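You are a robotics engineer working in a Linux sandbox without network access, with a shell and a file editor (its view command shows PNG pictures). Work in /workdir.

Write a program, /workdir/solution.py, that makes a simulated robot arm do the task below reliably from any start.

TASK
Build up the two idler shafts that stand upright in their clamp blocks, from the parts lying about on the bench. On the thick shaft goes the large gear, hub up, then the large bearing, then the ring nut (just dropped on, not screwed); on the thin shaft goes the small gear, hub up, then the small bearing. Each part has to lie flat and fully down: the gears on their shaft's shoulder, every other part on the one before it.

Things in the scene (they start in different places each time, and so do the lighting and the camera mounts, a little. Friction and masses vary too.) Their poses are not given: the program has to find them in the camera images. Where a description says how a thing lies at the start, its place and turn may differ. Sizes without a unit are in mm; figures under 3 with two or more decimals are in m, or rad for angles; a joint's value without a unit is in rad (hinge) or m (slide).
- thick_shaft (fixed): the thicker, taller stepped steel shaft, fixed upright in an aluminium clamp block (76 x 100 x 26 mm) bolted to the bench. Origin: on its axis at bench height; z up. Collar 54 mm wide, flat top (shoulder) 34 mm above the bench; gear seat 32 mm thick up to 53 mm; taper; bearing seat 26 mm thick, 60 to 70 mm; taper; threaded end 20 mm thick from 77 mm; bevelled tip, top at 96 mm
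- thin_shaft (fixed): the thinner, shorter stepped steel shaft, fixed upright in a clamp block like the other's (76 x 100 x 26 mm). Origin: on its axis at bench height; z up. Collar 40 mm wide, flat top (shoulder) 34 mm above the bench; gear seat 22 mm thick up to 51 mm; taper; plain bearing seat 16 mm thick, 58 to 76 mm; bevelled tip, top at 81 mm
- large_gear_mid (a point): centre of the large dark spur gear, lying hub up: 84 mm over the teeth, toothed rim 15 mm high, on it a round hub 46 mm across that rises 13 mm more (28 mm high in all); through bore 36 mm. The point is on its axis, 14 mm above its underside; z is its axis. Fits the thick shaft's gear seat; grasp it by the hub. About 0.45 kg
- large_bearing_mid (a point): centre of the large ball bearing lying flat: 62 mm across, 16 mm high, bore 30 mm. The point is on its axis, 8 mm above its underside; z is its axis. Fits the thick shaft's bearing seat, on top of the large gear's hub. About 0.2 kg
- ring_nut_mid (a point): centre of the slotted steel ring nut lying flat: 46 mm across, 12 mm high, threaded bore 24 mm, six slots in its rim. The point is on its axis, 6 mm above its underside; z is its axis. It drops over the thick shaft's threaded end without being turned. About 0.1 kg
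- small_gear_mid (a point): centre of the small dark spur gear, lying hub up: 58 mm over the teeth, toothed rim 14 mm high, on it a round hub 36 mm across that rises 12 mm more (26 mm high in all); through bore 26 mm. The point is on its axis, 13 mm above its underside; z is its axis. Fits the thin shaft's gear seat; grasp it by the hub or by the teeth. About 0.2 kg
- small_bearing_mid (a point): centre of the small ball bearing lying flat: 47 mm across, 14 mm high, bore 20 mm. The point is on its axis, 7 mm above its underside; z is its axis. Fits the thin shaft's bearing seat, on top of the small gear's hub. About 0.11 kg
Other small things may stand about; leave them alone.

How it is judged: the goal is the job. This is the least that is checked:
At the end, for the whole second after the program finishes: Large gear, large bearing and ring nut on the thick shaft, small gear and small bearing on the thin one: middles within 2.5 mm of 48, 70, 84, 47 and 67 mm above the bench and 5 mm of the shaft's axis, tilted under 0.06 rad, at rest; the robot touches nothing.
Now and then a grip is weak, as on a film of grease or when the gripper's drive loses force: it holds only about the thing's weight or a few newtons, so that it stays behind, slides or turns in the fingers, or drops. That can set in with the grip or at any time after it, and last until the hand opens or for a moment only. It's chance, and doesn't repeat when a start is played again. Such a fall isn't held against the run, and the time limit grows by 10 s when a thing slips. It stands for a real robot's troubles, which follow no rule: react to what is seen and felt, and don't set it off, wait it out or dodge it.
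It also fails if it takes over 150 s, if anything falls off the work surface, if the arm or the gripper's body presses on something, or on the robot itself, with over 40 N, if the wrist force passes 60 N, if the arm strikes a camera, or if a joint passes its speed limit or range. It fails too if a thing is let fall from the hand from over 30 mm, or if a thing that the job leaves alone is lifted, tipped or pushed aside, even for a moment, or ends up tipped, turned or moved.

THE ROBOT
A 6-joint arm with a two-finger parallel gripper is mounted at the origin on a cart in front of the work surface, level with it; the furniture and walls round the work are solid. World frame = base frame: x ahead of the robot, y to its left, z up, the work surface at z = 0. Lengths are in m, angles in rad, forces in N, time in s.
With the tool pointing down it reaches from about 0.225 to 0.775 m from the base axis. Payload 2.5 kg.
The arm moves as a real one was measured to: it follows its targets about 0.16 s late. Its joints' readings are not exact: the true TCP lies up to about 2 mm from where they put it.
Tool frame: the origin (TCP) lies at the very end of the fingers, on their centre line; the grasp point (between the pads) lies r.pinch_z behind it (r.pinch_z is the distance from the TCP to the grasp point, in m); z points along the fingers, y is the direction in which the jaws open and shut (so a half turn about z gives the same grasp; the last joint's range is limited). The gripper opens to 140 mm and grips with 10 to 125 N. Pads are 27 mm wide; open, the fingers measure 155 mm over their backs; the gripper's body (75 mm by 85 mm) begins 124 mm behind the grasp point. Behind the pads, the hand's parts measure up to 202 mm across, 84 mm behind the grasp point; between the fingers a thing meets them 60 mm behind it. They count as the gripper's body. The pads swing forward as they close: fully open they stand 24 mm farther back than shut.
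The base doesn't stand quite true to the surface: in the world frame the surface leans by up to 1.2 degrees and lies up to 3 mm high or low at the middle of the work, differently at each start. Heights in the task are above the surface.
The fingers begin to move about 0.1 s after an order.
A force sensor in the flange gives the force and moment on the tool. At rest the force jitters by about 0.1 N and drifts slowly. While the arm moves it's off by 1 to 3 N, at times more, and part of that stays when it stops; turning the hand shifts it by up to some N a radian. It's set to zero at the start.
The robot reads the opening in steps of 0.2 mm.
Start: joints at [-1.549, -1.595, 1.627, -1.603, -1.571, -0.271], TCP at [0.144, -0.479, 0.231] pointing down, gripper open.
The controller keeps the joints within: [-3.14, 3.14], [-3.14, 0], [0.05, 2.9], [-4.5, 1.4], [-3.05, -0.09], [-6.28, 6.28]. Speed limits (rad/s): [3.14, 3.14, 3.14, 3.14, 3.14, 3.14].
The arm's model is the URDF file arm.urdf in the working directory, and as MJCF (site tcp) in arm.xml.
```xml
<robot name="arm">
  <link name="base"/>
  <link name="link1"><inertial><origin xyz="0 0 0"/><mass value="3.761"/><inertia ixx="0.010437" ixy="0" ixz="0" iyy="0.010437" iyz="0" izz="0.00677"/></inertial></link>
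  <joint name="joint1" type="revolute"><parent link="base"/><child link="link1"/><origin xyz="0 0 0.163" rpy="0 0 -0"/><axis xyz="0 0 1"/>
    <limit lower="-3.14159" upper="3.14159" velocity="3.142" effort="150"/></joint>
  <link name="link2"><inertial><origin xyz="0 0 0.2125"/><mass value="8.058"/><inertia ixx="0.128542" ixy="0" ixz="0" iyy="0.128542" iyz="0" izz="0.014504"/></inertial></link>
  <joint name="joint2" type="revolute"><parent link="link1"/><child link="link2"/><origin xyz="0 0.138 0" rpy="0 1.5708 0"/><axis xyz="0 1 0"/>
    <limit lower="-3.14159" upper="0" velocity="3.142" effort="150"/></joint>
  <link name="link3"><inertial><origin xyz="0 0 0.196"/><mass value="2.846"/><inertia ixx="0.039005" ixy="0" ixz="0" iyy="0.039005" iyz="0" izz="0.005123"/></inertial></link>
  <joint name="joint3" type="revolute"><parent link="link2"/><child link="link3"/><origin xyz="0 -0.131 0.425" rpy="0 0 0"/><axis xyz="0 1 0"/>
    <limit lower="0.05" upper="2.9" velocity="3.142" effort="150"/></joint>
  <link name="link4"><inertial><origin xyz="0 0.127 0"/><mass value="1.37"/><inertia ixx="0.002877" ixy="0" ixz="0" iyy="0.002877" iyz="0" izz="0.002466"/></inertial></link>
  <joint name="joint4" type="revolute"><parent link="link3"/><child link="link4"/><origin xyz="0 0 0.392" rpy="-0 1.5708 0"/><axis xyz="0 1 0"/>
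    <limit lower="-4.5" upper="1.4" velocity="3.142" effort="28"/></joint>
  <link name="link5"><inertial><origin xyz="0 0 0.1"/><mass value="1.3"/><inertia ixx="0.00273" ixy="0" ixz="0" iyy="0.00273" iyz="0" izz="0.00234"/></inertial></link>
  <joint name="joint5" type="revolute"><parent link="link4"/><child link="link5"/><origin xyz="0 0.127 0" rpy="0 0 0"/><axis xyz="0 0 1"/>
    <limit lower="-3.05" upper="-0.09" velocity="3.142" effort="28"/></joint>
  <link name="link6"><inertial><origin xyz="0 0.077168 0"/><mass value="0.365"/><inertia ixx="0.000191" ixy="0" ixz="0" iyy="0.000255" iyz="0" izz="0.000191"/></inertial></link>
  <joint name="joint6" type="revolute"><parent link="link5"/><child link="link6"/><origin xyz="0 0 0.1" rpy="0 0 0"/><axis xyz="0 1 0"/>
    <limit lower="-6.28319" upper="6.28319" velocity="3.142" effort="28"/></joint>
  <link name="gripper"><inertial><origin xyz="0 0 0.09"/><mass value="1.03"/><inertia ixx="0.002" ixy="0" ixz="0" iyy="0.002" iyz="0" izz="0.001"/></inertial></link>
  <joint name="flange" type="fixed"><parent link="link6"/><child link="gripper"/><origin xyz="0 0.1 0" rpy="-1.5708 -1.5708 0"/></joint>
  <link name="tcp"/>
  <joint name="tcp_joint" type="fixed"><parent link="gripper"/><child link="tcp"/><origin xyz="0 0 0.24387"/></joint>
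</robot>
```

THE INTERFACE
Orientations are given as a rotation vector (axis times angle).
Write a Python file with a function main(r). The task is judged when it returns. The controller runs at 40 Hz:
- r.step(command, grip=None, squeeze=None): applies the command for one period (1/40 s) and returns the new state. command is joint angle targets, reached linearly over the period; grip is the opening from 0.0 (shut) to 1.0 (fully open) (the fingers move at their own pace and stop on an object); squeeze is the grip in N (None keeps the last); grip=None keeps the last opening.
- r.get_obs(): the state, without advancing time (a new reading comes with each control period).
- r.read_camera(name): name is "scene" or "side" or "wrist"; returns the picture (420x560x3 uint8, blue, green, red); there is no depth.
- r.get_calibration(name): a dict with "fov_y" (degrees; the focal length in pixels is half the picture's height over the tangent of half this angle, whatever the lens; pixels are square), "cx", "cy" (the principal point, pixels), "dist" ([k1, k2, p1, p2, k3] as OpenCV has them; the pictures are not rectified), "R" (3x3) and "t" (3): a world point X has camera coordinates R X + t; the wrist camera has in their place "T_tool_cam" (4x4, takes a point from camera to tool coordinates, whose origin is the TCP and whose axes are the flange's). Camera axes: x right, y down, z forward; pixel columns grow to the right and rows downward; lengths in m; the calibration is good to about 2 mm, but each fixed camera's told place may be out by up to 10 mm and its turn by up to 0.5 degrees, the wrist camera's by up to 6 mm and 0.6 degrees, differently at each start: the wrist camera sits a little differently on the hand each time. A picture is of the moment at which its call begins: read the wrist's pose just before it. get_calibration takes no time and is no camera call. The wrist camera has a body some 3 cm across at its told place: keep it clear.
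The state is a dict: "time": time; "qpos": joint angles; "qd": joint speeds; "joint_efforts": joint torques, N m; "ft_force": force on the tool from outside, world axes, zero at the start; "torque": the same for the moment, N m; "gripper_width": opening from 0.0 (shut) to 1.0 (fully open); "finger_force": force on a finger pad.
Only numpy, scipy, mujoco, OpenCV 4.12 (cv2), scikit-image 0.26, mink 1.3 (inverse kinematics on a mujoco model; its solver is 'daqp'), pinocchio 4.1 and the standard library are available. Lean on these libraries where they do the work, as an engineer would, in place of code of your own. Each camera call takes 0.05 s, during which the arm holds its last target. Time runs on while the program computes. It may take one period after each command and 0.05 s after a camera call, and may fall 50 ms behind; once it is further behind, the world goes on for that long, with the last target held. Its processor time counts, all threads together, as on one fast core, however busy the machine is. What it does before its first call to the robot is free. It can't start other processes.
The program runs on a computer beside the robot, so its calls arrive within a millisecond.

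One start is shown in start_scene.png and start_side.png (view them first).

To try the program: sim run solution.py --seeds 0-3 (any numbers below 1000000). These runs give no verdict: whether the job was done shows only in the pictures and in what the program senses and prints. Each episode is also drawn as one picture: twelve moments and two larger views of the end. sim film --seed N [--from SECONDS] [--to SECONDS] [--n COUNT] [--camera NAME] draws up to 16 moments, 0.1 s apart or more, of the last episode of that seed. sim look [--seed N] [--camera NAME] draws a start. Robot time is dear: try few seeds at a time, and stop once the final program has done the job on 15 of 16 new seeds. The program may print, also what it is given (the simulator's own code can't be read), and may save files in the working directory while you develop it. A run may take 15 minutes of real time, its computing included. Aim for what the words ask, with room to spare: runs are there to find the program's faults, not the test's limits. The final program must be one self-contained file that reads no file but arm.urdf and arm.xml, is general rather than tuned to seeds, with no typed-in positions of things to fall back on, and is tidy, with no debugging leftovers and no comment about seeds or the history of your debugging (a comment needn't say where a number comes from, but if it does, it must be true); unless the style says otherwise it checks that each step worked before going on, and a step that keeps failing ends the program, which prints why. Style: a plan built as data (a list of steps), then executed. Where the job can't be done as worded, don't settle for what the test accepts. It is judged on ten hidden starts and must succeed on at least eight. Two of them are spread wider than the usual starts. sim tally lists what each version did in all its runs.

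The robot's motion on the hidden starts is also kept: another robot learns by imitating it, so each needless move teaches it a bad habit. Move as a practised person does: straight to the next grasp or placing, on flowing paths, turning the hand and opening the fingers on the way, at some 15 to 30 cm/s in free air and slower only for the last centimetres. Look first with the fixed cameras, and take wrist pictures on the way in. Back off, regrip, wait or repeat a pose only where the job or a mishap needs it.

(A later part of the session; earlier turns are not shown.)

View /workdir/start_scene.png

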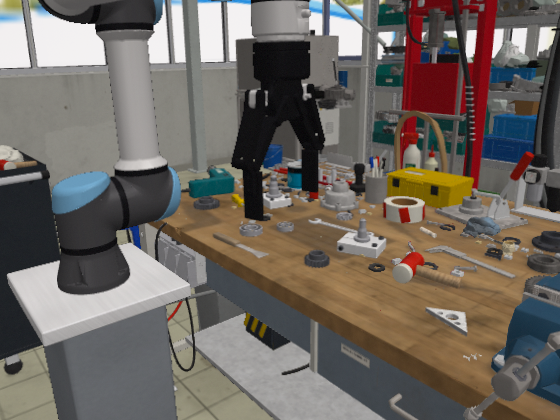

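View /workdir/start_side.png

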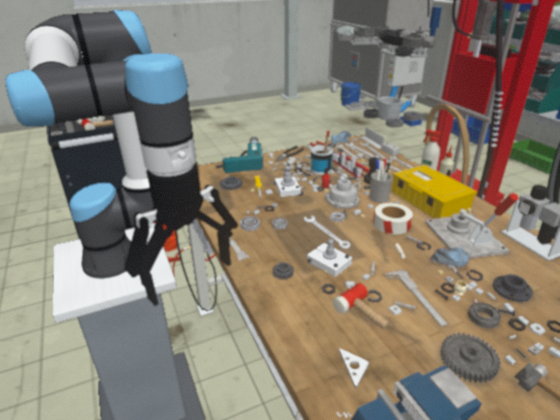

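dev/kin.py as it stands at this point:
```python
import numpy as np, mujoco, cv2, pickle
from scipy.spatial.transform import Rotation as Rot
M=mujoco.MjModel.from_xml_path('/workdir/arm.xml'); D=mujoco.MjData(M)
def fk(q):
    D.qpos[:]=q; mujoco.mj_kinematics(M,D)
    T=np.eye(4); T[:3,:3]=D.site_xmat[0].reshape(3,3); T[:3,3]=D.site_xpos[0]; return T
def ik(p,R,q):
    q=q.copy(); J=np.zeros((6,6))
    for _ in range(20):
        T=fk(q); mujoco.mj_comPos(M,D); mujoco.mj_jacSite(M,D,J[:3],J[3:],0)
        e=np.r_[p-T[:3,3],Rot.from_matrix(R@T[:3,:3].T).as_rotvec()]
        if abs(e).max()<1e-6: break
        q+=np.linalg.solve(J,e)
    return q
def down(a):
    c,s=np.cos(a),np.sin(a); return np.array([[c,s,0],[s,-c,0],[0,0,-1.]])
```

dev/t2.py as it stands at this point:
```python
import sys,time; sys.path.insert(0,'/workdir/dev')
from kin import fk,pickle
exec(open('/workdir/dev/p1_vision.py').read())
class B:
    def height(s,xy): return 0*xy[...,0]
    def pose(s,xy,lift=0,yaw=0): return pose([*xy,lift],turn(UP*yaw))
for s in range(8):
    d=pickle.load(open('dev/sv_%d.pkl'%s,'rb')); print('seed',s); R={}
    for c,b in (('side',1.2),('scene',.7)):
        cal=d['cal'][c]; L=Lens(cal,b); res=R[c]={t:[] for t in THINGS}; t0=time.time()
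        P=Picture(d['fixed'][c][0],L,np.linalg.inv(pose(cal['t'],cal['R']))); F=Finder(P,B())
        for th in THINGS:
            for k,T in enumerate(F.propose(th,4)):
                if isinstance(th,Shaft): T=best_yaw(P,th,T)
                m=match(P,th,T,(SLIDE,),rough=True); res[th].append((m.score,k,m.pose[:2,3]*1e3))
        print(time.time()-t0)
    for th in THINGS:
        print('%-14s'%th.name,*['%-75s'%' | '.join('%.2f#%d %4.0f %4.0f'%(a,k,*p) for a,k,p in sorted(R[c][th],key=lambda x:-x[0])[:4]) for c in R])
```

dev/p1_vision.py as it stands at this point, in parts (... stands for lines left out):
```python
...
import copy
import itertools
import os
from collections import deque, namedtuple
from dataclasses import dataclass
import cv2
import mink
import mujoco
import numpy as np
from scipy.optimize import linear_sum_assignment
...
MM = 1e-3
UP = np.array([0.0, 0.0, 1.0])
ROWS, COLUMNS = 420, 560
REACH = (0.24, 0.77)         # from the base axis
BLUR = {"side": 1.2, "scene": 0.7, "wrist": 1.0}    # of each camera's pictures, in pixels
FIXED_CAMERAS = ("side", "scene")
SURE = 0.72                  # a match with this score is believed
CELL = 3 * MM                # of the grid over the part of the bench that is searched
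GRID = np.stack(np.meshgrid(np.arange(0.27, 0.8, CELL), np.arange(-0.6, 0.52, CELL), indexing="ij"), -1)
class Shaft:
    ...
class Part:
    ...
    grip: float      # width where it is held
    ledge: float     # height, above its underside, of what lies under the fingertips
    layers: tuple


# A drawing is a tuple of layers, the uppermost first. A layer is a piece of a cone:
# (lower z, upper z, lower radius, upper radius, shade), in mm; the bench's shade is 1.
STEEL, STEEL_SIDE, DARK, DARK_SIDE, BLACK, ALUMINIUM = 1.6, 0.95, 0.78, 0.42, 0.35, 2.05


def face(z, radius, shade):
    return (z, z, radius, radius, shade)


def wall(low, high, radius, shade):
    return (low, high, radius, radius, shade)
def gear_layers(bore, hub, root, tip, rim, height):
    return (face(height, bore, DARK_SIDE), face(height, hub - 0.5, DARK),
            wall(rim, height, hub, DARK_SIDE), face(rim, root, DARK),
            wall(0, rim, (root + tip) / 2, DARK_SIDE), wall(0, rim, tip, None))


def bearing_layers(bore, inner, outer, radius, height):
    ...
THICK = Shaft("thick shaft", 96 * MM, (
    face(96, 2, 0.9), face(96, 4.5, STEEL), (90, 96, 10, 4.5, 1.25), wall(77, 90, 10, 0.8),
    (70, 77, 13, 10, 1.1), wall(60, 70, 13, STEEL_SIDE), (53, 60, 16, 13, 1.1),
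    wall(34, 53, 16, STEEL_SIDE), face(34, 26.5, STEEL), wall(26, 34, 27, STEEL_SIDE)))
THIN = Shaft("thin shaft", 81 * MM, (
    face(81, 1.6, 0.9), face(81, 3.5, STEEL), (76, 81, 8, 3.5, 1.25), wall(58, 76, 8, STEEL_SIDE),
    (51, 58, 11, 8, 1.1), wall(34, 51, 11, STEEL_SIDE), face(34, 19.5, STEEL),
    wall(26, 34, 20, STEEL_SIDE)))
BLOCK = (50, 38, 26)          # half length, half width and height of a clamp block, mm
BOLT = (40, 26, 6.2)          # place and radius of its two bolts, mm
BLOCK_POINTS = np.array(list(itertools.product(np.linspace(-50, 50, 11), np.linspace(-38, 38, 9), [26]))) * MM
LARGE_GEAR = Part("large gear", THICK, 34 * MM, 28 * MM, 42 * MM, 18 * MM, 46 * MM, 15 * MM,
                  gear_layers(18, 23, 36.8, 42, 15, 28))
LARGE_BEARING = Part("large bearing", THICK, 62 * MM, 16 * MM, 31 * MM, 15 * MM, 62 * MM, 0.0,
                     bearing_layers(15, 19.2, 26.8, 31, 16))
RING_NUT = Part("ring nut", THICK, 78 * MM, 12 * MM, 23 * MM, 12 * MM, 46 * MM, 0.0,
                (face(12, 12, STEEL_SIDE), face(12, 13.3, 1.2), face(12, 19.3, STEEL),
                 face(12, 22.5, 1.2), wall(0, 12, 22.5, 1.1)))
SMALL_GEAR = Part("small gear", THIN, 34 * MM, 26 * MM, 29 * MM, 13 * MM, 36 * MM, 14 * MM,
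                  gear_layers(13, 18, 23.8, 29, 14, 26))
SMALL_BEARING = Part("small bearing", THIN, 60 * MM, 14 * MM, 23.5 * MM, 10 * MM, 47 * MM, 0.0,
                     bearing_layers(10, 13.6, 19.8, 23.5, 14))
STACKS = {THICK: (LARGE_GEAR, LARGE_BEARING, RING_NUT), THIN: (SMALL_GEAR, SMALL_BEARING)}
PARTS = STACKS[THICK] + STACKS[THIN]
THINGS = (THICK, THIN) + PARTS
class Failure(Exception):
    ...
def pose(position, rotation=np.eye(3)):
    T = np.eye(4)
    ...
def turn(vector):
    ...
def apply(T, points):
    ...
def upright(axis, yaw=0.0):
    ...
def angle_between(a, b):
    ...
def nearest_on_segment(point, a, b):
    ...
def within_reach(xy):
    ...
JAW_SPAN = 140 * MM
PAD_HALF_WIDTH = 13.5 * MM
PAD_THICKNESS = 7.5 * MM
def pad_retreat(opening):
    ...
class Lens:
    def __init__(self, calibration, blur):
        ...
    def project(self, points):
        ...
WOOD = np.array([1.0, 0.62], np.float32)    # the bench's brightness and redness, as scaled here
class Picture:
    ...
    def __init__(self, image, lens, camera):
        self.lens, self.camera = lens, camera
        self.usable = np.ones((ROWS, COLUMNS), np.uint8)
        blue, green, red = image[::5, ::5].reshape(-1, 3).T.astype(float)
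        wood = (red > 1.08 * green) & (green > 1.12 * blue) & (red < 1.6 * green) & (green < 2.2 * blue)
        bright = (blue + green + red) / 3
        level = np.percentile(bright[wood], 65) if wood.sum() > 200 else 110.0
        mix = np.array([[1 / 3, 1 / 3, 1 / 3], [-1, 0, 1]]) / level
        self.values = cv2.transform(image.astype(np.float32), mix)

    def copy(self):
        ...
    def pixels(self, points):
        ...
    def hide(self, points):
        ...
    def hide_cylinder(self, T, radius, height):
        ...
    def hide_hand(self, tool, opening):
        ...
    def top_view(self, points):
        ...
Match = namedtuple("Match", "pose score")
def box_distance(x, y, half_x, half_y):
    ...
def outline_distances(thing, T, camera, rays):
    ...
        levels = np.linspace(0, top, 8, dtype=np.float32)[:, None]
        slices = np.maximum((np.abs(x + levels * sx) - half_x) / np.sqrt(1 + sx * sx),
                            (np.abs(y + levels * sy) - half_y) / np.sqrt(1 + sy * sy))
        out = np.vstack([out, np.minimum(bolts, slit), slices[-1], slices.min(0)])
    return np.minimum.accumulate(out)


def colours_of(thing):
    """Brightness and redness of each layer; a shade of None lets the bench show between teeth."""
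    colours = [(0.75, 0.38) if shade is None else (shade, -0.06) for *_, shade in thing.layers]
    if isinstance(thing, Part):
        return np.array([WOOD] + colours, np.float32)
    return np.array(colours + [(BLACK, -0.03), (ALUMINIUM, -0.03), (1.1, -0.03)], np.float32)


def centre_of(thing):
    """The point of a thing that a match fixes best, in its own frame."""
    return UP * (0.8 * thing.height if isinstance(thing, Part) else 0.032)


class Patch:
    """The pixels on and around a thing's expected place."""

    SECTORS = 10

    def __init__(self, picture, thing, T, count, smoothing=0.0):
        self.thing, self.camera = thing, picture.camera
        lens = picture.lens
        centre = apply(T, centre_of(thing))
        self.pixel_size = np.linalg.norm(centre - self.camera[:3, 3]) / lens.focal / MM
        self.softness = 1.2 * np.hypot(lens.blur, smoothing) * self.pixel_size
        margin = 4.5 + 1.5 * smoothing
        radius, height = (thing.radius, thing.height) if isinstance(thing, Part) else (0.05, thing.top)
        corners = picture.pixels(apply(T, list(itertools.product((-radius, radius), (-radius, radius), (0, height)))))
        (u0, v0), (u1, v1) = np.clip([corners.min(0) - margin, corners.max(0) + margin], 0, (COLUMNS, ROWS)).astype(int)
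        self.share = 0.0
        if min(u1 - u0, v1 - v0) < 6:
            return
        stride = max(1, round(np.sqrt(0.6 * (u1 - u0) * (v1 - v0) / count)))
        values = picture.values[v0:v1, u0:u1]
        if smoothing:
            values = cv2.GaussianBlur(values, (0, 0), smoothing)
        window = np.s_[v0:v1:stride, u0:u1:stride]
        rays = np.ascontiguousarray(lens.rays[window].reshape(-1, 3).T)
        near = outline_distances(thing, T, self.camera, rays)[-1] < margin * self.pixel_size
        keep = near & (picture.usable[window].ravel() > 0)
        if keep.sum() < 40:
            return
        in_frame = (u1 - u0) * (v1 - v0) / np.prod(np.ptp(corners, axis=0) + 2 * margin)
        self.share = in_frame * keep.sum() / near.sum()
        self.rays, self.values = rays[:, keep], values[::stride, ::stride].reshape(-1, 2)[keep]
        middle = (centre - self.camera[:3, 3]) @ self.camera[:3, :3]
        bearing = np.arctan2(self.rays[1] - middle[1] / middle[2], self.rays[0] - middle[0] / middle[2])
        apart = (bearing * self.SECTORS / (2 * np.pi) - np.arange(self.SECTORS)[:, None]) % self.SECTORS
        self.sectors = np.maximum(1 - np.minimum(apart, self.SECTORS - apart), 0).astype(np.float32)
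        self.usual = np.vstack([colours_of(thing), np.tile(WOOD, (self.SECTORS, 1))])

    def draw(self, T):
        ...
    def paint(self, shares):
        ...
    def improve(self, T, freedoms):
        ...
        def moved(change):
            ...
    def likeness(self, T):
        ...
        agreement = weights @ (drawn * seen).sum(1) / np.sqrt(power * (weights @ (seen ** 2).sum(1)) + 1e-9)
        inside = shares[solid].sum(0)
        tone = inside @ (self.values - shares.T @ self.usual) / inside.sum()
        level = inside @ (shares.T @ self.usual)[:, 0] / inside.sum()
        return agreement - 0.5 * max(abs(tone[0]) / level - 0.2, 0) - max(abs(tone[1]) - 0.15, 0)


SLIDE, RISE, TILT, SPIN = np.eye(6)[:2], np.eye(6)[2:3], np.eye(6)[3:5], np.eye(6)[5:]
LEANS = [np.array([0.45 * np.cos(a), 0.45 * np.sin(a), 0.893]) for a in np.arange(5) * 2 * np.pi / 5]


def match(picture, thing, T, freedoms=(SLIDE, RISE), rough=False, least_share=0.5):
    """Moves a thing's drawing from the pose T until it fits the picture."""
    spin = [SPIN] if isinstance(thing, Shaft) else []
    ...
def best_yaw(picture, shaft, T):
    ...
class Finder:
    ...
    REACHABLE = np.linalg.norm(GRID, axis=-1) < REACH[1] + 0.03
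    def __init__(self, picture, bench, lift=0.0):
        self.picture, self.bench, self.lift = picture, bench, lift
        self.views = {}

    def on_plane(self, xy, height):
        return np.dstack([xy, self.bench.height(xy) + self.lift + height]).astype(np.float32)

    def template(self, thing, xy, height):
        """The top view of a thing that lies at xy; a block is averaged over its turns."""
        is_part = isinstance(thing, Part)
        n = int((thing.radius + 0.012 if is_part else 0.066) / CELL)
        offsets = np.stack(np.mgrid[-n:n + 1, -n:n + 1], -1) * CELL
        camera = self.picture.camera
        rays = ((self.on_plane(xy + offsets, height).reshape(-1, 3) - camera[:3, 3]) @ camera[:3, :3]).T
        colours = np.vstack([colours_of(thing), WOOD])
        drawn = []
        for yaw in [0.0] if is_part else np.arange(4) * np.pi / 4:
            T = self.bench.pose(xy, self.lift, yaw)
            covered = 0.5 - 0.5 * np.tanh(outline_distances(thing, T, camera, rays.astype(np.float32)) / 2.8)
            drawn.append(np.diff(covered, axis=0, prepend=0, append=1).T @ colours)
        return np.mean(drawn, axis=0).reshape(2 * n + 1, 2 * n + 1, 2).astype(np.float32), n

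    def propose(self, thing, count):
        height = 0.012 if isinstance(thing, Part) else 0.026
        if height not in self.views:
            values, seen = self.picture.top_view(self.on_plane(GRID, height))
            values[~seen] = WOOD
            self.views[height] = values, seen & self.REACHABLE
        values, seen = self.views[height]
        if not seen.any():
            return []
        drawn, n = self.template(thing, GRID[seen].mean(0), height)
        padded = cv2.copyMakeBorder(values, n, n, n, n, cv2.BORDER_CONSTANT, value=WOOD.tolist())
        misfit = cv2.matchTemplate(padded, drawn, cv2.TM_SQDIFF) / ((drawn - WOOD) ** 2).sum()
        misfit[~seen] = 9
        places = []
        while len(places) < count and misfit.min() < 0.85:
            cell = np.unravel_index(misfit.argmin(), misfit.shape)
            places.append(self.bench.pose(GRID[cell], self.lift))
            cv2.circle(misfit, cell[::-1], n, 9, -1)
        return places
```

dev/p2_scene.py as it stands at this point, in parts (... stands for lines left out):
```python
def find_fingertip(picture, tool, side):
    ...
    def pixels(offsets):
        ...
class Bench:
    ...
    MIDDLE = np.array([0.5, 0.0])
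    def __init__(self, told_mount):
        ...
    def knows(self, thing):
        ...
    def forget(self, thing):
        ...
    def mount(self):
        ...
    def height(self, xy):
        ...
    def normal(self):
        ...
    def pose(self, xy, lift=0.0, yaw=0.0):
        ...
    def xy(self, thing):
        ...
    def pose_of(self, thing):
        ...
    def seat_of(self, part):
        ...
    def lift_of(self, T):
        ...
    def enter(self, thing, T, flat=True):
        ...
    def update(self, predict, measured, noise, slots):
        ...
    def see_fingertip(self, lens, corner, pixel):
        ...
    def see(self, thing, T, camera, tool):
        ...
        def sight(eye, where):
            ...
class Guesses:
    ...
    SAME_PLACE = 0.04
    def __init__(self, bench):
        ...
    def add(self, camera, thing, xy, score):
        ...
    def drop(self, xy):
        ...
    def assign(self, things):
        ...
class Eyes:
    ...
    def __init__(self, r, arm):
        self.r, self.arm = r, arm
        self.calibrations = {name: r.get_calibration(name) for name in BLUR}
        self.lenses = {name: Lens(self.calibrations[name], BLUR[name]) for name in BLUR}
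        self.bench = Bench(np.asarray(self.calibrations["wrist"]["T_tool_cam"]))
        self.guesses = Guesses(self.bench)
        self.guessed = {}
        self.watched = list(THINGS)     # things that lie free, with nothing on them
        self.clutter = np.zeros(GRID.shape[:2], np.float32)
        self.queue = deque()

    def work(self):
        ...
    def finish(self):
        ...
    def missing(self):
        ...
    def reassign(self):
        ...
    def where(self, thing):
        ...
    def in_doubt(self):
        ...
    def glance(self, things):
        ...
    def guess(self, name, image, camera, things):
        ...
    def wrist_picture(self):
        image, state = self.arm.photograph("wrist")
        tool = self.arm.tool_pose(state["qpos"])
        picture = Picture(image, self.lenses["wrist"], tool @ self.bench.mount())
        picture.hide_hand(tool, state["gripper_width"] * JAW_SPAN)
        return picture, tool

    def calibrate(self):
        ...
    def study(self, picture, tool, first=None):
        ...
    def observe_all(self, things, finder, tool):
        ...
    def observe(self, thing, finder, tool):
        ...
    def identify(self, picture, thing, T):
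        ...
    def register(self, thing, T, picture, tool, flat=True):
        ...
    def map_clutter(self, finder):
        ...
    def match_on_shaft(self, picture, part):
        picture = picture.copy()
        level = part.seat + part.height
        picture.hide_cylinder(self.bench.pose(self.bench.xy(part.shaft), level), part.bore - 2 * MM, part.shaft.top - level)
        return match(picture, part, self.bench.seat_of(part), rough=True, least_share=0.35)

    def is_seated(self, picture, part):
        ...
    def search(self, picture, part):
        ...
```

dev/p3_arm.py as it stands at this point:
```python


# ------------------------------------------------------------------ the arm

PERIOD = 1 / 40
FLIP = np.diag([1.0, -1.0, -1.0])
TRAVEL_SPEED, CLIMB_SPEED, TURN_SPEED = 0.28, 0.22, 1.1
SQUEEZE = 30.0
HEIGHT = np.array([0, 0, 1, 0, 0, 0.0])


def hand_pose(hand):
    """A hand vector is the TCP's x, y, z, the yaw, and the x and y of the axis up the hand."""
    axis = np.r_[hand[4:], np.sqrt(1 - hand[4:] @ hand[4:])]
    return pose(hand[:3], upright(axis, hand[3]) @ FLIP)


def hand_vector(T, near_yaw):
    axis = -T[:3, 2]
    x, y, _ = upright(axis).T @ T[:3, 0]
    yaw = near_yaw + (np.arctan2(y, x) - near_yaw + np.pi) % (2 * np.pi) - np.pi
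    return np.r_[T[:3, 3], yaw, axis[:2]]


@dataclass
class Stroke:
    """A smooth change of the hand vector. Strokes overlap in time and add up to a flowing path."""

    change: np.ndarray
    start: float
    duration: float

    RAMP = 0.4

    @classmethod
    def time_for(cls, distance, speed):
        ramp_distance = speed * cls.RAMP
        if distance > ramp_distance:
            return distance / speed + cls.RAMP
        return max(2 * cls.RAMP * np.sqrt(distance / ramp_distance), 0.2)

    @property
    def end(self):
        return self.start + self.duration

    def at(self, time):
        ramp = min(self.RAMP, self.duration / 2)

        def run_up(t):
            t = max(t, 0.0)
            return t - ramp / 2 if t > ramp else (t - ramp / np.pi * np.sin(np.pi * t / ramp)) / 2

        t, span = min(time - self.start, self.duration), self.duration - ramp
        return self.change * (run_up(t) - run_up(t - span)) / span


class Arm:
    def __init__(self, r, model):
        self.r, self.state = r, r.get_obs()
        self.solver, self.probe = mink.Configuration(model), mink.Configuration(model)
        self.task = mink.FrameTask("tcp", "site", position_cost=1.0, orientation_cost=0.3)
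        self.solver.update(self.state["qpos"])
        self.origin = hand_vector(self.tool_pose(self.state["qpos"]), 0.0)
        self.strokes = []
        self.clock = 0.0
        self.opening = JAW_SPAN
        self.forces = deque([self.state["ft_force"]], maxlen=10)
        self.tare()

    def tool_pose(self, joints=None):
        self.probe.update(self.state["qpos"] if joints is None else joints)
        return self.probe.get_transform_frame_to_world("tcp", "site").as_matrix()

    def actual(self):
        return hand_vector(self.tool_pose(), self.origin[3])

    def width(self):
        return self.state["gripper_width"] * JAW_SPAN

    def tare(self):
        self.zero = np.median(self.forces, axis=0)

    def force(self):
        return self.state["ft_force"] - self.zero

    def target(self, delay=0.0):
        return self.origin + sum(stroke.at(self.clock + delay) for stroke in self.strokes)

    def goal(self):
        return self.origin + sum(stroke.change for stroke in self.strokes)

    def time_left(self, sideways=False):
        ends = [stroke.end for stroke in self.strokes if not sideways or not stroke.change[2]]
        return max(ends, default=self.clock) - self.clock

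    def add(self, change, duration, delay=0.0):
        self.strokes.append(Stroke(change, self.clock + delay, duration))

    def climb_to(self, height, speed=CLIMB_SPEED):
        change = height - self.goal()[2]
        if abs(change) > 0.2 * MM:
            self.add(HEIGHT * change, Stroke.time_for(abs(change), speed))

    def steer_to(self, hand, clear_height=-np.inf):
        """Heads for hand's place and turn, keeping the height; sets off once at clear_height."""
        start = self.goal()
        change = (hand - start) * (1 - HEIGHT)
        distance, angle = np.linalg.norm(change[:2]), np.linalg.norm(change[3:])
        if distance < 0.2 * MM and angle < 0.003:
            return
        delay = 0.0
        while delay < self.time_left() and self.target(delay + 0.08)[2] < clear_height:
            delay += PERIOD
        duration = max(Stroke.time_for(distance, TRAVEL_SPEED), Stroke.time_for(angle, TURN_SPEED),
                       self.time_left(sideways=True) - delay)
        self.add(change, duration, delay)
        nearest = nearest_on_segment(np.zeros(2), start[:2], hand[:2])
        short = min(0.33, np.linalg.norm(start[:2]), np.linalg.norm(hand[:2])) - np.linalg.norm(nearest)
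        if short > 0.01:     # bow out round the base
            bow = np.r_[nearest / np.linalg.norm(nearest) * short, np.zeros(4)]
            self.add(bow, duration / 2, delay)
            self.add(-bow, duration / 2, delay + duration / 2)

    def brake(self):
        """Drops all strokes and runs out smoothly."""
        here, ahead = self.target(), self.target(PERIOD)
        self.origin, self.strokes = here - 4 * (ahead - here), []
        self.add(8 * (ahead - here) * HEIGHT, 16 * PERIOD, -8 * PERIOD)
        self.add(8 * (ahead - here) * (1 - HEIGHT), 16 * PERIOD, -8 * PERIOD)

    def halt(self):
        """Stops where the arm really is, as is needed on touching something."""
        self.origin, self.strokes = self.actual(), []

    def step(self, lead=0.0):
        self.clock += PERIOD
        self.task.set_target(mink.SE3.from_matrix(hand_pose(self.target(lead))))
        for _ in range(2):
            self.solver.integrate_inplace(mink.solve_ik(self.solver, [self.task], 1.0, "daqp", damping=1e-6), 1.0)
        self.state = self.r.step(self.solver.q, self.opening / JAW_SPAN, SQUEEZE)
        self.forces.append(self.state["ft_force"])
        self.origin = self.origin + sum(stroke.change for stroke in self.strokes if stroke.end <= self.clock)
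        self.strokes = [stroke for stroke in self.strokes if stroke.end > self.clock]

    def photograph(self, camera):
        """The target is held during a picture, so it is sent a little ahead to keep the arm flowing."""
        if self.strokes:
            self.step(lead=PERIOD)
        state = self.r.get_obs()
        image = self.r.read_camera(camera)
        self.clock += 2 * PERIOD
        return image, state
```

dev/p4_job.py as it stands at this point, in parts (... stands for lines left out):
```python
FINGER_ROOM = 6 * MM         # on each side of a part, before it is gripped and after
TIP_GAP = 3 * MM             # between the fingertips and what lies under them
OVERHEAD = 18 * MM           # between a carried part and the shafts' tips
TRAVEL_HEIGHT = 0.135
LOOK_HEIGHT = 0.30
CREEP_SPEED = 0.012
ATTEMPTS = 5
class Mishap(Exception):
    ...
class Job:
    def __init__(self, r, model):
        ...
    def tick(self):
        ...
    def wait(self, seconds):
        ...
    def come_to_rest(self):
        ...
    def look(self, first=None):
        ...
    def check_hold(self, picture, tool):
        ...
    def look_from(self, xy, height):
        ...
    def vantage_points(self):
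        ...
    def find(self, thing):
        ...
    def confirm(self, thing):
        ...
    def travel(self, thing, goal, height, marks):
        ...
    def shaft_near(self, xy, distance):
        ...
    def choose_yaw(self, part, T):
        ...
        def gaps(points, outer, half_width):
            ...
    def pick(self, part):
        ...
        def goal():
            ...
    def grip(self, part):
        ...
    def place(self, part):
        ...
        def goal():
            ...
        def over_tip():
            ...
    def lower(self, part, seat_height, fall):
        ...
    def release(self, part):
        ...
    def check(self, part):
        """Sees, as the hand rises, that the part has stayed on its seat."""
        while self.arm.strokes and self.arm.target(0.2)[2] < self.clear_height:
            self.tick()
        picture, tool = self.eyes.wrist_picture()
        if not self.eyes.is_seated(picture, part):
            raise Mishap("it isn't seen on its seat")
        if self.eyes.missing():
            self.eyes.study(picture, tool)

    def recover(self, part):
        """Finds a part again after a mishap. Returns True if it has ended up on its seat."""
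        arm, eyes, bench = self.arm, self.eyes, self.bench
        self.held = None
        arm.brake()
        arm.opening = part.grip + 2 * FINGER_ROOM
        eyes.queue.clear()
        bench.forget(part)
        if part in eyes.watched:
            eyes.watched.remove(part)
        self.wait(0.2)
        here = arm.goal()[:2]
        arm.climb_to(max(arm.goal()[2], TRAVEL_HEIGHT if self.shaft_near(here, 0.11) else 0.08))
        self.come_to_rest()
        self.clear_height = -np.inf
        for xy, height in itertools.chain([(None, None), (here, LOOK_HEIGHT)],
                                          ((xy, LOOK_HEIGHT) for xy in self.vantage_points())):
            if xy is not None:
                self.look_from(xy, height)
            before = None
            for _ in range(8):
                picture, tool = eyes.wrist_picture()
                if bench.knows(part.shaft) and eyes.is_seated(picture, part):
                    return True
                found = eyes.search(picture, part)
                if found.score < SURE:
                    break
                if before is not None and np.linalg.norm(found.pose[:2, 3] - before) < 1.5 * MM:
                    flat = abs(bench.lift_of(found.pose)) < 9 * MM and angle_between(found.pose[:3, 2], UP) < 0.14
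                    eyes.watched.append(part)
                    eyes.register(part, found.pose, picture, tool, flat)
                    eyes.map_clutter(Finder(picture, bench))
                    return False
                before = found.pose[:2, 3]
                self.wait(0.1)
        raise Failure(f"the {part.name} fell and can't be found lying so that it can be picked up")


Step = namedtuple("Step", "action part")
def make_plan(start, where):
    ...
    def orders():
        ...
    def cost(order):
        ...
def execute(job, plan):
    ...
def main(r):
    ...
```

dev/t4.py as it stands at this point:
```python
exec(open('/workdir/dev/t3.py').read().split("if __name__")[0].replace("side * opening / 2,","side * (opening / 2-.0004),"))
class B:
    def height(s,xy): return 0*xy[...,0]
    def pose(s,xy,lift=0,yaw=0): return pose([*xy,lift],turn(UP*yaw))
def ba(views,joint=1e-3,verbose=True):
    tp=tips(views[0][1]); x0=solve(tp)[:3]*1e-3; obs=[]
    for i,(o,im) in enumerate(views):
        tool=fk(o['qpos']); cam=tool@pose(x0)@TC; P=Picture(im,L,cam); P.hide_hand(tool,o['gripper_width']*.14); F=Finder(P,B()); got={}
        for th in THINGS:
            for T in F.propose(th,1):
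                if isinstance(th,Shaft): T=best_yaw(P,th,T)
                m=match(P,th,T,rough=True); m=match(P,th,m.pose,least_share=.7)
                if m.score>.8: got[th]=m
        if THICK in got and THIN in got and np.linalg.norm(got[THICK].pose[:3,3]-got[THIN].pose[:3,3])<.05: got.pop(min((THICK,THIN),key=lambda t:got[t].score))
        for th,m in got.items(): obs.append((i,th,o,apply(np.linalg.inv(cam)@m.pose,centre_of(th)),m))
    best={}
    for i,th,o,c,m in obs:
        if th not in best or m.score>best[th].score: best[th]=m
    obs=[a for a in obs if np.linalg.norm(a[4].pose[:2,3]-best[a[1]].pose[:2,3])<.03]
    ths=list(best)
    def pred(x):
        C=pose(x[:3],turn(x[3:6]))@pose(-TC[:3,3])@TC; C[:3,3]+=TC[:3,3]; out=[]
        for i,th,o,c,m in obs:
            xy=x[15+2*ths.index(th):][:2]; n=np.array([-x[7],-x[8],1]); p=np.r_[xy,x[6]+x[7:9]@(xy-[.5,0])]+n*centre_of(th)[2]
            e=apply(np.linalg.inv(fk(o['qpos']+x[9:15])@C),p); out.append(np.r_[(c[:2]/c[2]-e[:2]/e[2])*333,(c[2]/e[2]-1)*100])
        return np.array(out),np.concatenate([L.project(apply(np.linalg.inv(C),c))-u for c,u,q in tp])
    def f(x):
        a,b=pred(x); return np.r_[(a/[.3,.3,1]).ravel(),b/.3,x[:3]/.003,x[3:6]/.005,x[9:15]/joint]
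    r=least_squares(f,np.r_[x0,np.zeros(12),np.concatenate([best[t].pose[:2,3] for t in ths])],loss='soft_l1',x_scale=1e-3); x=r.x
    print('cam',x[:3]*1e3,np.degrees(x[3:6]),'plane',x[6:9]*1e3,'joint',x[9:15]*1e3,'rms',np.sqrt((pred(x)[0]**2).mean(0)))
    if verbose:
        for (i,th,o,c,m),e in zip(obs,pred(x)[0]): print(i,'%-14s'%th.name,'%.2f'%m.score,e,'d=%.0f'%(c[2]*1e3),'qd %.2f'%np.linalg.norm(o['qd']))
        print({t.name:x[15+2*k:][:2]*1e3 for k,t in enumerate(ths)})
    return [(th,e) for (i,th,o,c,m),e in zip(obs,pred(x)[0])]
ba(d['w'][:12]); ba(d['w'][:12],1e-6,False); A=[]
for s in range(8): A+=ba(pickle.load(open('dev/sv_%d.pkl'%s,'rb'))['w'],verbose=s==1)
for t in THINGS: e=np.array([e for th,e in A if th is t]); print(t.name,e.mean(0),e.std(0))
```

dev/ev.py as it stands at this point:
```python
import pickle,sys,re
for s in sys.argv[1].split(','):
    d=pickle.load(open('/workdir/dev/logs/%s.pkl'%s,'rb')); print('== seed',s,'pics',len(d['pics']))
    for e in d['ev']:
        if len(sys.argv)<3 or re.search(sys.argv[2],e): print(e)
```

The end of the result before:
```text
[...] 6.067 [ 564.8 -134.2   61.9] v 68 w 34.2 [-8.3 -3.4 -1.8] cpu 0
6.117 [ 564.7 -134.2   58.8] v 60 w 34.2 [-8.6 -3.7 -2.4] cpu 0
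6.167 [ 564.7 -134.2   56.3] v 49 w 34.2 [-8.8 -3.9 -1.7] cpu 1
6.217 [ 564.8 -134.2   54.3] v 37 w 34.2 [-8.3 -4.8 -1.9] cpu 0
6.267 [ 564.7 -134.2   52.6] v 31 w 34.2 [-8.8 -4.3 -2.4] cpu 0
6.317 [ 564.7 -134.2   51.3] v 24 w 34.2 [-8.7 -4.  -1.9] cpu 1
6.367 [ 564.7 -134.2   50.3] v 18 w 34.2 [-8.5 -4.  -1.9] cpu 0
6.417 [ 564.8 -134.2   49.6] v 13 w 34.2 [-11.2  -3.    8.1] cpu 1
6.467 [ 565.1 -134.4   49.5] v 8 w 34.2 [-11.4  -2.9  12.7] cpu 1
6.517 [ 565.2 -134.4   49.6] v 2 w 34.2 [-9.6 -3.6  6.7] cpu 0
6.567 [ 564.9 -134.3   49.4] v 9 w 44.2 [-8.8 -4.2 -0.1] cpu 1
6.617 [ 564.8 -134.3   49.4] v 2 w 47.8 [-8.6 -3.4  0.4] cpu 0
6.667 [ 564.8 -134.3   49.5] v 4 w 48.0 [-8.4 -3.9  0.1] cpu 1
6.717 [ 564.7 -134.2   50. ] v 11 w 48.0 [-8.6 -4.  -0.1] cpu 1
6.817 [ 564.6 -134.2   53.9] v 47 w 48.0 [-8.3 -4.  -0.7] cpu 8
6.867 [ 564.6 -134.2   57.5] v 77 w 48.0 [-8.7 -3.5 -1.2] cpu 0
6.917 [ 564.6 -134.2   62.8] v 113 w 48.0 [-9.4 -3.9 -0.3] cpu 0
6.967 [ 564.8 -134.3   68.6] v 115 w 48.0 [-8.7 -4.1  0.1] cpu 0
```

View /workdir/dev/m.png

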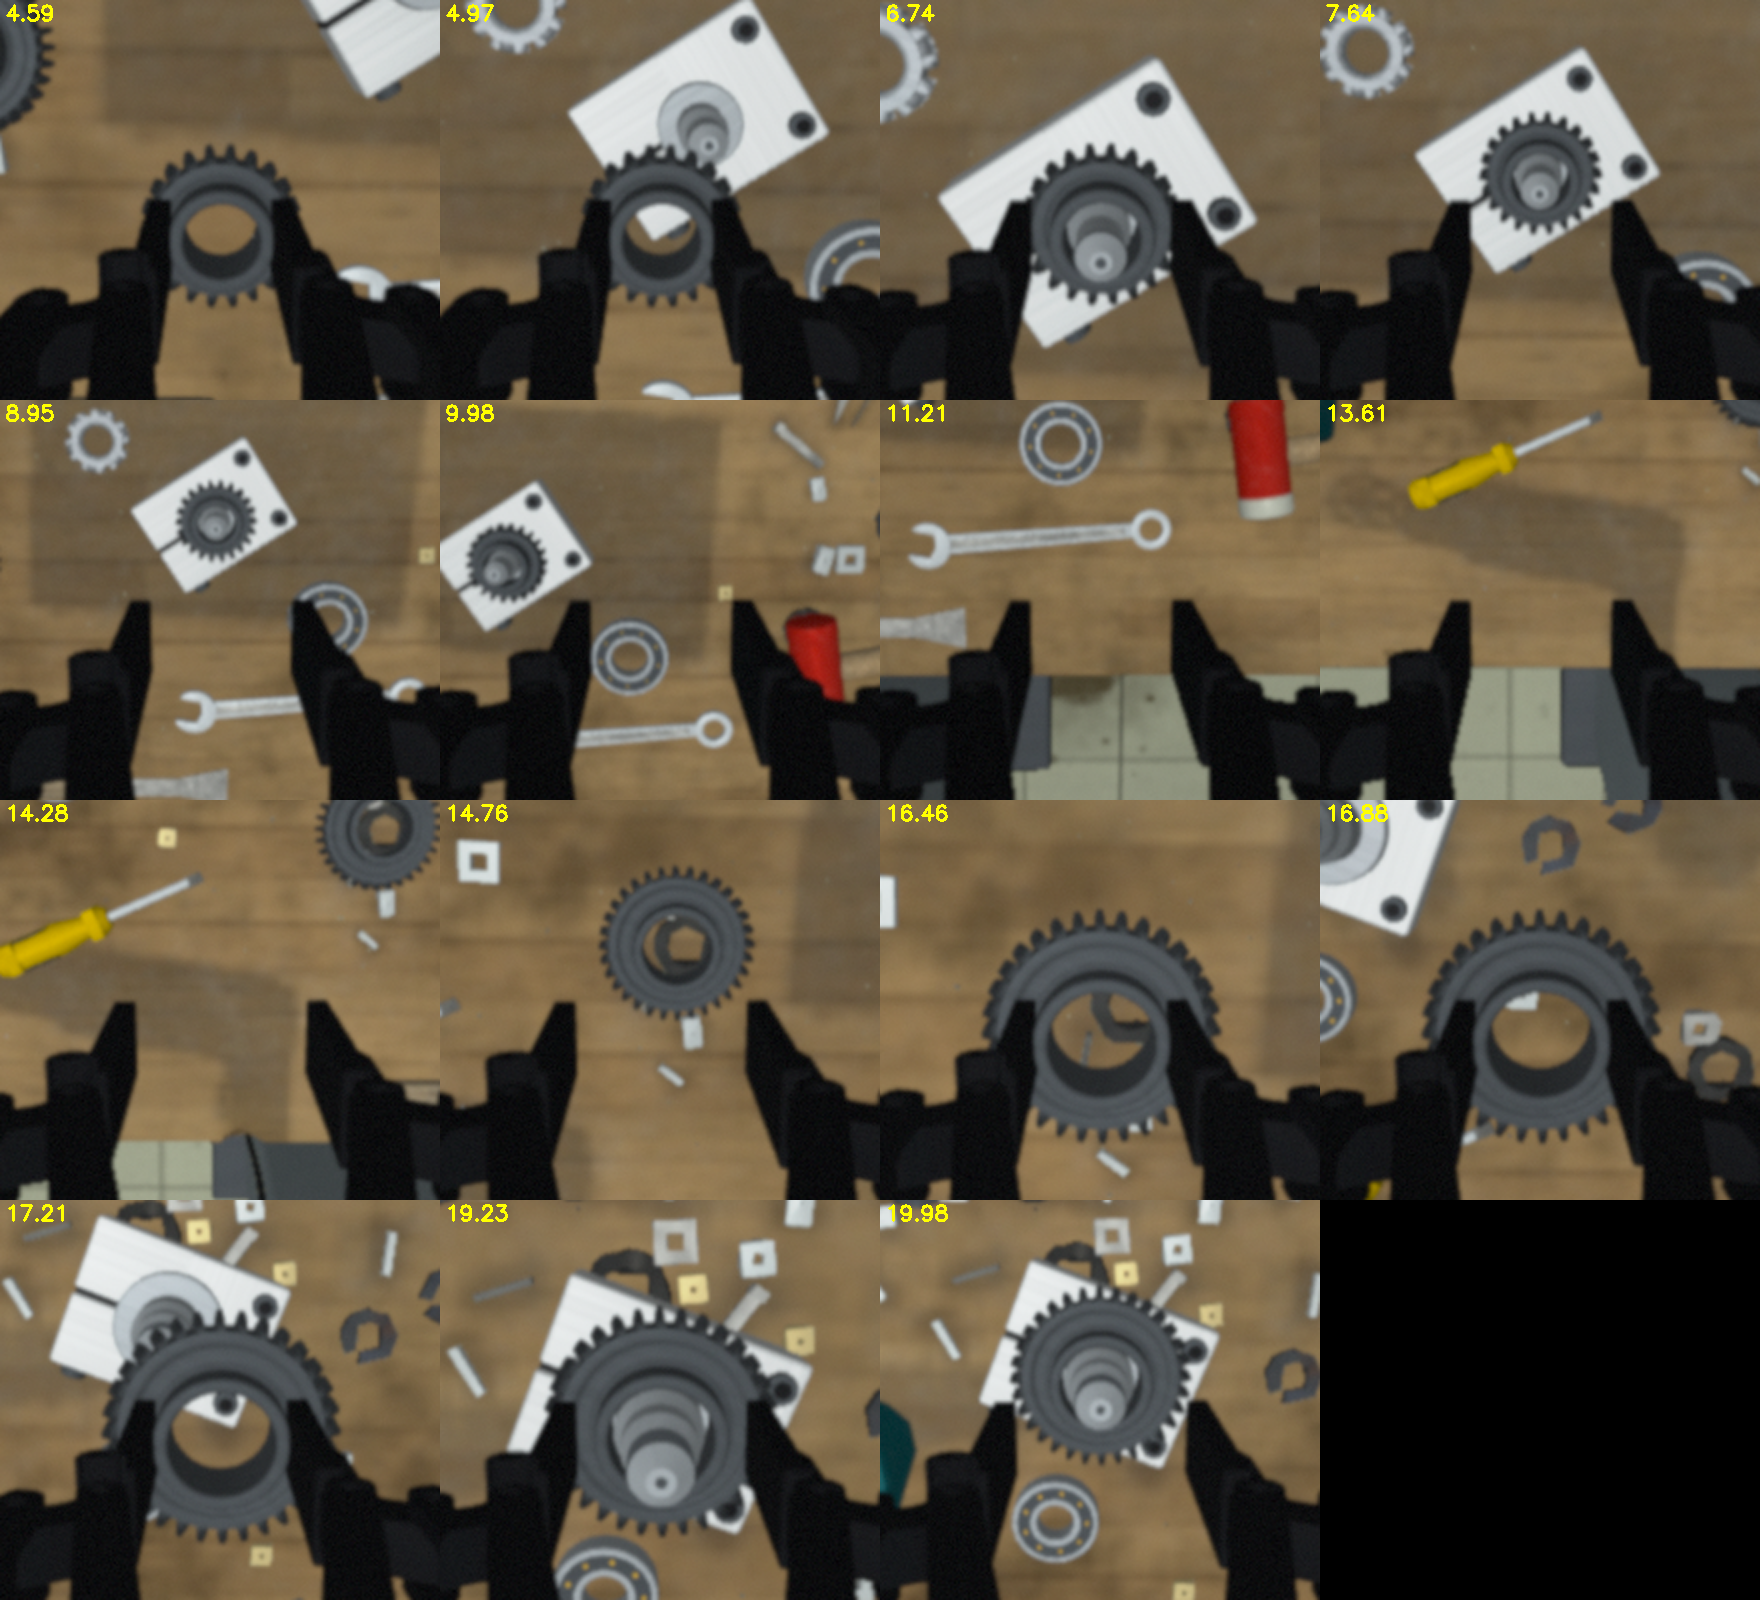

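```bash
cd /workdir; python3 - <<'E'
def sub(f,*pairs):
    s=open(f).read()
    for a,b in pairs:
        assert s.count(a)==1,(f,a,s.count(a)); s=s.replace(a,b)
    open(f,'w').write(s)
open('dev/sub.py','w').write('''def sub(f,*pairs):
    f='/workdir/dev/'+f; s=open(f).read()
    for a,b in pairs:
        assert s.count(a)==1,(f,a,s.count(a)); s=s.replace(a,b)
    open(f,'w').write(s)
''')
s=open('dev/p1_vision.py').read()
i=s.index('def colours_of'); j=s.index('def centre_of')
s=s[:i]+'''def colours_of(thing):
    """Each layer's brightness and redness, and how much of the background shows through it."""
    shades = [layer[4] for layer in thing.layers]
    if isinstance(thing, Part):
        rows = [(0, 0, 1)] + [(0.2, -0.03, 0.55) if shade is TEETH else (shade, -0.06, 0) for shade in shades]
    else:
        rows = [(shade, -0.05, 0) for shade in shades + [BLACK, ALUMINIUM, 1.1]]
    rows = np.array(rows, np.float32)
    return rows[:, :2], rows[:, 2]


def layer_shares(thing, T, camera, rays, softness):
    """The share that each layer, and last the background, has in each ray."""
    covered = 0.5 - 0.5 * np.tanh(outline_distances(thing, T, camera, rays) / np.float32(softness))
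    return np.vstack([covered[:1], covered[1:] - covered[:-1], 1 - covered[-1]])


def render(things, camera, rays, softness):
    """The usual colours along some rays, for (thing, pose) pairs listed from the bottom up."""
    drawn = np.tile(WOOD, (rays.shape[1], 1))
    for thing, T in things:
        shares = layer_shares(thing, T, camera, rays, softness)
        colours, clear = colours_of(thing)
        drawn = shares[:-1].T @ colours + (clear @ shares[:-1] + shares[-1])[:, None] * drawn
    return drawn


'''+s[j:]
i=s.index('        self.usual = np.vstack'); j=s.index('SLIDE, RISE, TILT, SPIN')
s=s[:i]+'''        self.colours, self.clear = colours_of(thing)
        behind = [(other, place) for other, place in picture.backdrop
                  if isinstance(thing, Part) and np.linalg.norm(place[:2, 3] - T[:2, 3]) < 0.16]
        self.backdrop = render(behind, self.camera, self.rays, self.softness)

    def draw(self, T):
        """The usual look at the pose T, and the share of each layer and background sector in it."""
        shares = layer_shares(self.thing, T, self.camera, self.rays, self.softness)
        layers, outside = shares[:-1], shares[-1]
        drawn = layers.T @ self.colours + (self.clear @ layers + outside)[:, None] * self.backdrop
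        return drawn, np.vstack([layers, outside * self.sectors])

    def improve(self, T, freedoms):
        """One Gauss-Newton step on the pose; freedoms are rows (shift, turn) in the thing's frame.

        The light is unknown, so every layer and sector gets a tint, fitted along with the pose.
        """
        drawn, shares = self.draw(T)
        weights = np.ones(len(drawn), np.float32)
        for _ in range(2):
            weighted = shares * weights
            fit = np.linalg.inv(weighted @ shares.T + 0.5 * np.eye(len(shares))).astype(np.float32) @ weighted
            tints = fit @ (self.values - drawn)
            painted = drawn + shares.T @ tints
            error = self.values - painted
            weights = 1 / (1 + (error ** 2).sum(1) / np.float32(0.2 ** 2))
        centre = pose(centre_of(self.thing))

        def moved(change):
            return T @ centre @ pose(change[:3], turn(change[3:])) @ np.linalg.inv(centre)

        nudges = freedoms * np.repeat([1, 1 / 0.03], 3) * 0.2 * self.softness * MM
        slopes = np.array([look + parts.T @ tints - painted for look, parts in map(self.draw, map(moved, nudges))])
        slopes -= shares.T @ (fit @ slopes)
        J, W = slopes.reshape(len(nudges), -1), np.repeat(weights, 2)
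        step = np.linalg.solve((J * W) @ J.T + 1e-4 * np.eye(len(J)), (J * W) @ error.ravel())
        step *= min(1.15, 40 / max(np.abs(step).max(), 1e-9))
        return moved(step @ nudges)

    def likeness(self, T):
        """How well the drawing explains the pixels: 1 at best, 0 if the backdrop alone does better."""
        drawn, shares = self.draw(T)
        solid = (1 - self.clear) @ shares[:-self.SECTORS]
        weights = 0.35 + 0.65 * solid

        def agreement(look):
            look, seen = (a - weights @ a / weights.sum() for a in (look, self.values))
            return weights @ (look * seen).sum(1) / np.sqrt((weights @ look ** 2).sum() * (weights @ seen ** 2).sum() + 1e-9)

        if agreement(self.backdrop) > agreement(drawn):
            return 0.0
        bright, red = np.abs(solid @ (self.values - drawn)) / (solid @ drawn[:, 0] + 1e-9, solid.sum() + 1e-9)
        return agreement(drawn) - 0.5 * max(bright - 0.2, 0) - max(red - 0.15, 0)


'''+s[j:]
i=s.index('    def template(self'); 
s=s[:i]+'''    def template(self, thing, xy, height):
        """The top view of a thing that lies at xy; a block is averaged over its turns."""
        is_part = isinstance(thing, Part)
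        n = int((thing.radius + 0.012 if is_part else 0.066) / CELL)
        offsets = np.stack(np.mgrid[-n:n + 1, -n:n + 1], -1) * CELL
        camera = self.picture.camera
        rays = (self.on_plane(xy + offsets, height).reshape(-1, 3) - camera[:3, 3]) @ camera[:3, :3]
        drawn = [render([(thing, self.bench.pose(xy, self.lift, yaw))], camera, rays.T.astype(np.float32), 2.8)
                 for yaw in ([0.0] if is_part else np.arange(4) * np.pi / 4)]
        return np.mean(drawn, axis=0).reshape(2 * n + 1, 2 * n + 1, 2), n

    def propose(self, thing, count):
        height = 0.012 if isinstance(thing, Part) else 0.026
        if height not in self.views:
            values, seen = self.picture.top_view(self.on_plane(GRID, height))
            values[~seen] = WOOD
            self.views[height] = values, seen & self.REACHABLE
        values, seen = self.views[height]
        if not seen.any():
            return []
        drawn, n = self.template(thing, GRID[seen].mean(0), height)
        padded = cv2.copyMakeBorder(values, n, n, n, n, cv2.BORDER_CONSTANT, value=WOOD.tolist())
        contrast = ((drawn - WOOD) ** 2).sum(-1)
        body = (contrast > 0.25).astype(np.uint8) if self.lift else None     # off the bench, no wood is around
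        misfit = cv2.matchTemplate(padded, drawn, cv2.TM_SQDIFF, mask=body) / contrast.sum()
        misfit[~seen] = 9
        places = []
        while len(places) < count and misfit.min() < 0.85:
            cell = np.unravel_index(misfit.argmin(), misfit.shape)
            places.append(self.bench.pose(GRID[cell], self.lift))
            cv2.circle(misfit, cell[::-1], n, 9, -1)
        return places
'''
s=s.replace("wall(0, rim, tip, None)","wall(0, rim, tip, TEETH)").replace("0.35, 2.05\n","0.35, 2.05\nTEETH = None                  # half tooth, half gap\n")
s=s.replace("        self.usable = np.ones((ROWS, COLUMNS), np.uint8)\n","        self.usable = np.ones((ROWS, COLUMNS), np.uint8)\n        self.backdrop = []       # known things that may show behind a part: (thing, pose)\n")
open('dev/p1_vision.py','w').write(s)
sub('dev/p2_scene.py',
("""        picture.hide_hand(tool, state["gripper_width"] * JAW_SPAN)
""","""        picture.hide_hand(tool, state["gripper_width"] * JAW_SPAN)
        picture.backdrop = [(shaft, self.bench.pose_of(shaft)) for shaft in STACKS if self.bench.knows(shaft)]
        picture.backdrop += [(part, self.bench.seat_of(part)) for part in self.seated]
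"""),
("        self.clutter = np.zeros","        self.seated = []                # parts that are in place\n        self.clutter = np.zeros"),
("part.bore - 2 * MM, part.shaft.top - level)","part.bore - MM, part.shaft.top - level)"))
sub('dev/p3_arm.py',("0.28, 0.22, 1.1","0.27, 0.2, 1.1"))
sub('dev/p4_job.py',("self.arm.target(0.2)[2]","self.arm.target(0.1)[2]"),
("""on its seat")
        if self.eyes.missing""","""on its seat")
        self.eyes.seated.append(part)
        if self.eyes.missing"""),
("""eyes.is_seated(picture, part):
                    return True""","""eyes.is_seated(picture, part):
                    eyes.seated.append(part)
                    return True"""))
E
cat > dev/replay.py <<'E'
import sys,time; sys.path.insert(0,'/workdir/dev')
from kin import fk,pickle
exec(''.join(open('/workdir/dev/%s.py'%f).read() for f in('p1_vision','p2_scene','p3_arm','p4_job')))
np.set_printoptions(precision=2,suppress=True,linewidth=200)
BY={t.name:t for t in THINGS}
class Fake:
    def __init__(s,seed):
        s.d=pickle.load(open('/workdir/dev/logs/%s.pkl'%seed,'rb')); s.eyes=Eyes(s,s); s.pics=[p for p in s.d['pics'] if p[0]=='wrist']
    def get_calibration(s,n): return s.d['cal'][n]
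    def tool_pose(s,q): return fk(q)
    def photograph(s,n): return s.p[2],s.p[1]
    def at(s,t,seated=()):
        s.p=min(s.pics,key=lambda p:abs(p[1]['time']-t)); b=s.eyes.bench; b.state=s.p[3]['state'].copy(); b.yaws={BY[k]:v for k,v in s.p[3]['yaws'].items()}
        s.eyes.seated=list(seated); return s.eyes.wrist_picture()
E
cat > dev/t5.py <<'E'
exec(open('/workdir/dev/replay.py').read())
f=Fake(0)
for t,part,seated in [(t,SMALL_GEAR,[]) for t in (4.97,6.74,7.64,8.95,9.98,11.21,13.61)]+[(t,LARGE_GEAR,[]) for t in (19.23,19.98,21.32,22.07)]+[(t,SMALL_BEARING,[SMALL_GEAR]) for t in (6.74,7.64,8.95)]+[(t,LARGE_BEARING,[LARGE_GEAR]) for t in (19.23,19.98,21.32)]:
    P,tool=f.at(t,seated); t0=time.time(); m=f.eyes.match_on_shaft(P,part); print(t,part.name,'%.2f'%m.score,(m.pose[:3,3]-f.eyes.bench.seat_of(part)[:3,3])*1e3,time.time()-t0)
for t in (7.64,8.95):
    P,tool=f.at(t); t0=time.time(); m=f.eyes.search(P,SMALL_GEAR); print(m.score,m.pose[:3,3],m.pose[:2,2],time.time()-t0)
E
export OMP_NUM_THREADS=1; python3 dev/t5.py; python3 dev/t4.py | tail -15
```

```text
4.97 small gear 0.00 [ 4.25  1.68 -5.13] 0.006154298782348633
6.74 small gear 0.79 [-0.2  -0.47 -0.04] 0.0060160160064697266
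7.64 small gear 0.85 [-0.74 -0.63 -3.06] 0.005373954772949219
8.95 small gear 0.92 [-1.23 -0.98 -3.68] 0.006994485855102539
9.98 small gear 0.94 [-0.99 -0.22 -2.91] 0.006857633590698242
11.21 small gear 0.91 [-0.84 -1.86 -0.33] 0.008022785186767578
13.61 small gear 0.92 [-2.38 -0.18  8.61] 0.006524562835693359
19.23 large gear 0.72 [-0.18 -0.55 -0.79] 0.005450010299682617
19.98 large gear 0.77 [-0.19 -0.76 -2.58] 0.006751537322998047
21.32 large gear 0.86 [-0.94 -1.07 -9.74] 0.009530067443847656
22.07 large gear 0.83 [ -0.26  -1.11 -12.96] 0.010122537612915039
6.74 small bearing 0.00 [ 4.99 -0.27 -0.79] 0.00606846809387207
7.64 small bearing 0.00 [ 3.74 -0.2  -7.93] 0.008793354034423828
8.95 small bearing 0.00 [ 7.51 -0.16 18.79] 0.006278514862060547
19.23 large bearing 0.00 [ 6.7  -0.6   1.71] 0.00655817985534668
19.98 large bearing 0.00 [ 4.68  0.29 -0.66] 0.0060193538665771484
21.32 large bearing 0.00 [ 9.96 -0.24 36.44] 0.007898330688476562
0.84478664 [ 0.56 -0.13  0.02] [0.31 0.04] 0.3082394599914551
0.9146157 [ 0.56 -0.13  0.03] [ 0.04 -0.01] 0.08304834365844727
5 small bearing  0.88 [ 0.14 -0.02  0.29] d=465 qd 0.02
{'large gear': array([ 374.1 , -400.08]), 'ring nut': array([ 545.5 , -198.36]), 'small bearing': array([600.16,   8.91]), 'large bearing': array([539.51, 120.94]), 'small gear': array([353.52, 321.71])}
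cam [ 4.75 -1.4   2.67] [ 0.24 -0.22 -0.53] plane [-3.18 -4.38 10.83] joint [-0.    0.25  0.35  0.3  -0.55 -0.65] rms [0.53 0.19 0.81]
cam [-0.21 -1.43  5.82] [-0.22 -0.02 -0.24] plane [-5.73 14.38  3.54] joint [-0.    0.03  0.1   0.07 -0.86 -0.98] rms [0.09 0.08 0.67]
cam [-1.34 -0.96 -1.12] [-0.12 -0.08  0.05] plane [ -0.18 -15.51  -8.06] joint [-0.    0.05 -0.13 -0.21 -0.48 -0.79] rms [0.05 0.08 0.86]
cam [-3.95 -2.5   1.29] [ 0.01 -0.17 -0.55] plane [ -4.76 -13.47  15.95] joint [-0.    0.18  0.29  0.26 -0.58 -0.76] rms [0.12 0.07 0.79]
cam [-0.07 -2.64  7.55] [-0.1   0.06 -0.13] plane [ -0.7  -17.2    2.03] joint [-0.    0.03 -0.11 -0.17 -0.63 -1.19] rms [0.06 0.1  0.86]
cam [-0.03  1.26  4.73] [0.11 0.11 0.03] plane [-2.12  4.37 12.54] joint [ 0.    0.04 -0.16 -0.23 -0.14 -0.73] rms [0.07 0.09 0.81]
thick shaft [-0.   -0.01  0.58] [0.03 0.06 0.24]
thin shaft [0.01 0.01 1.02] [0.06 0.1  0.11]
large gear [-0.04  0.01 -0.03] [0.28 0.14 0.76]
large bearing [-0.01  0.   -0.1 ] [0.15 0.09 0.36]
ring nut [-0.01 -0.01  0.02] [0.23 0.12 0.57]
small gear [-0.03  0.   -1.05] [0.18 0.1  1.11]
small bearing [-0.01 -0.01 -0.24] [0.19 0.08 0.75]
```

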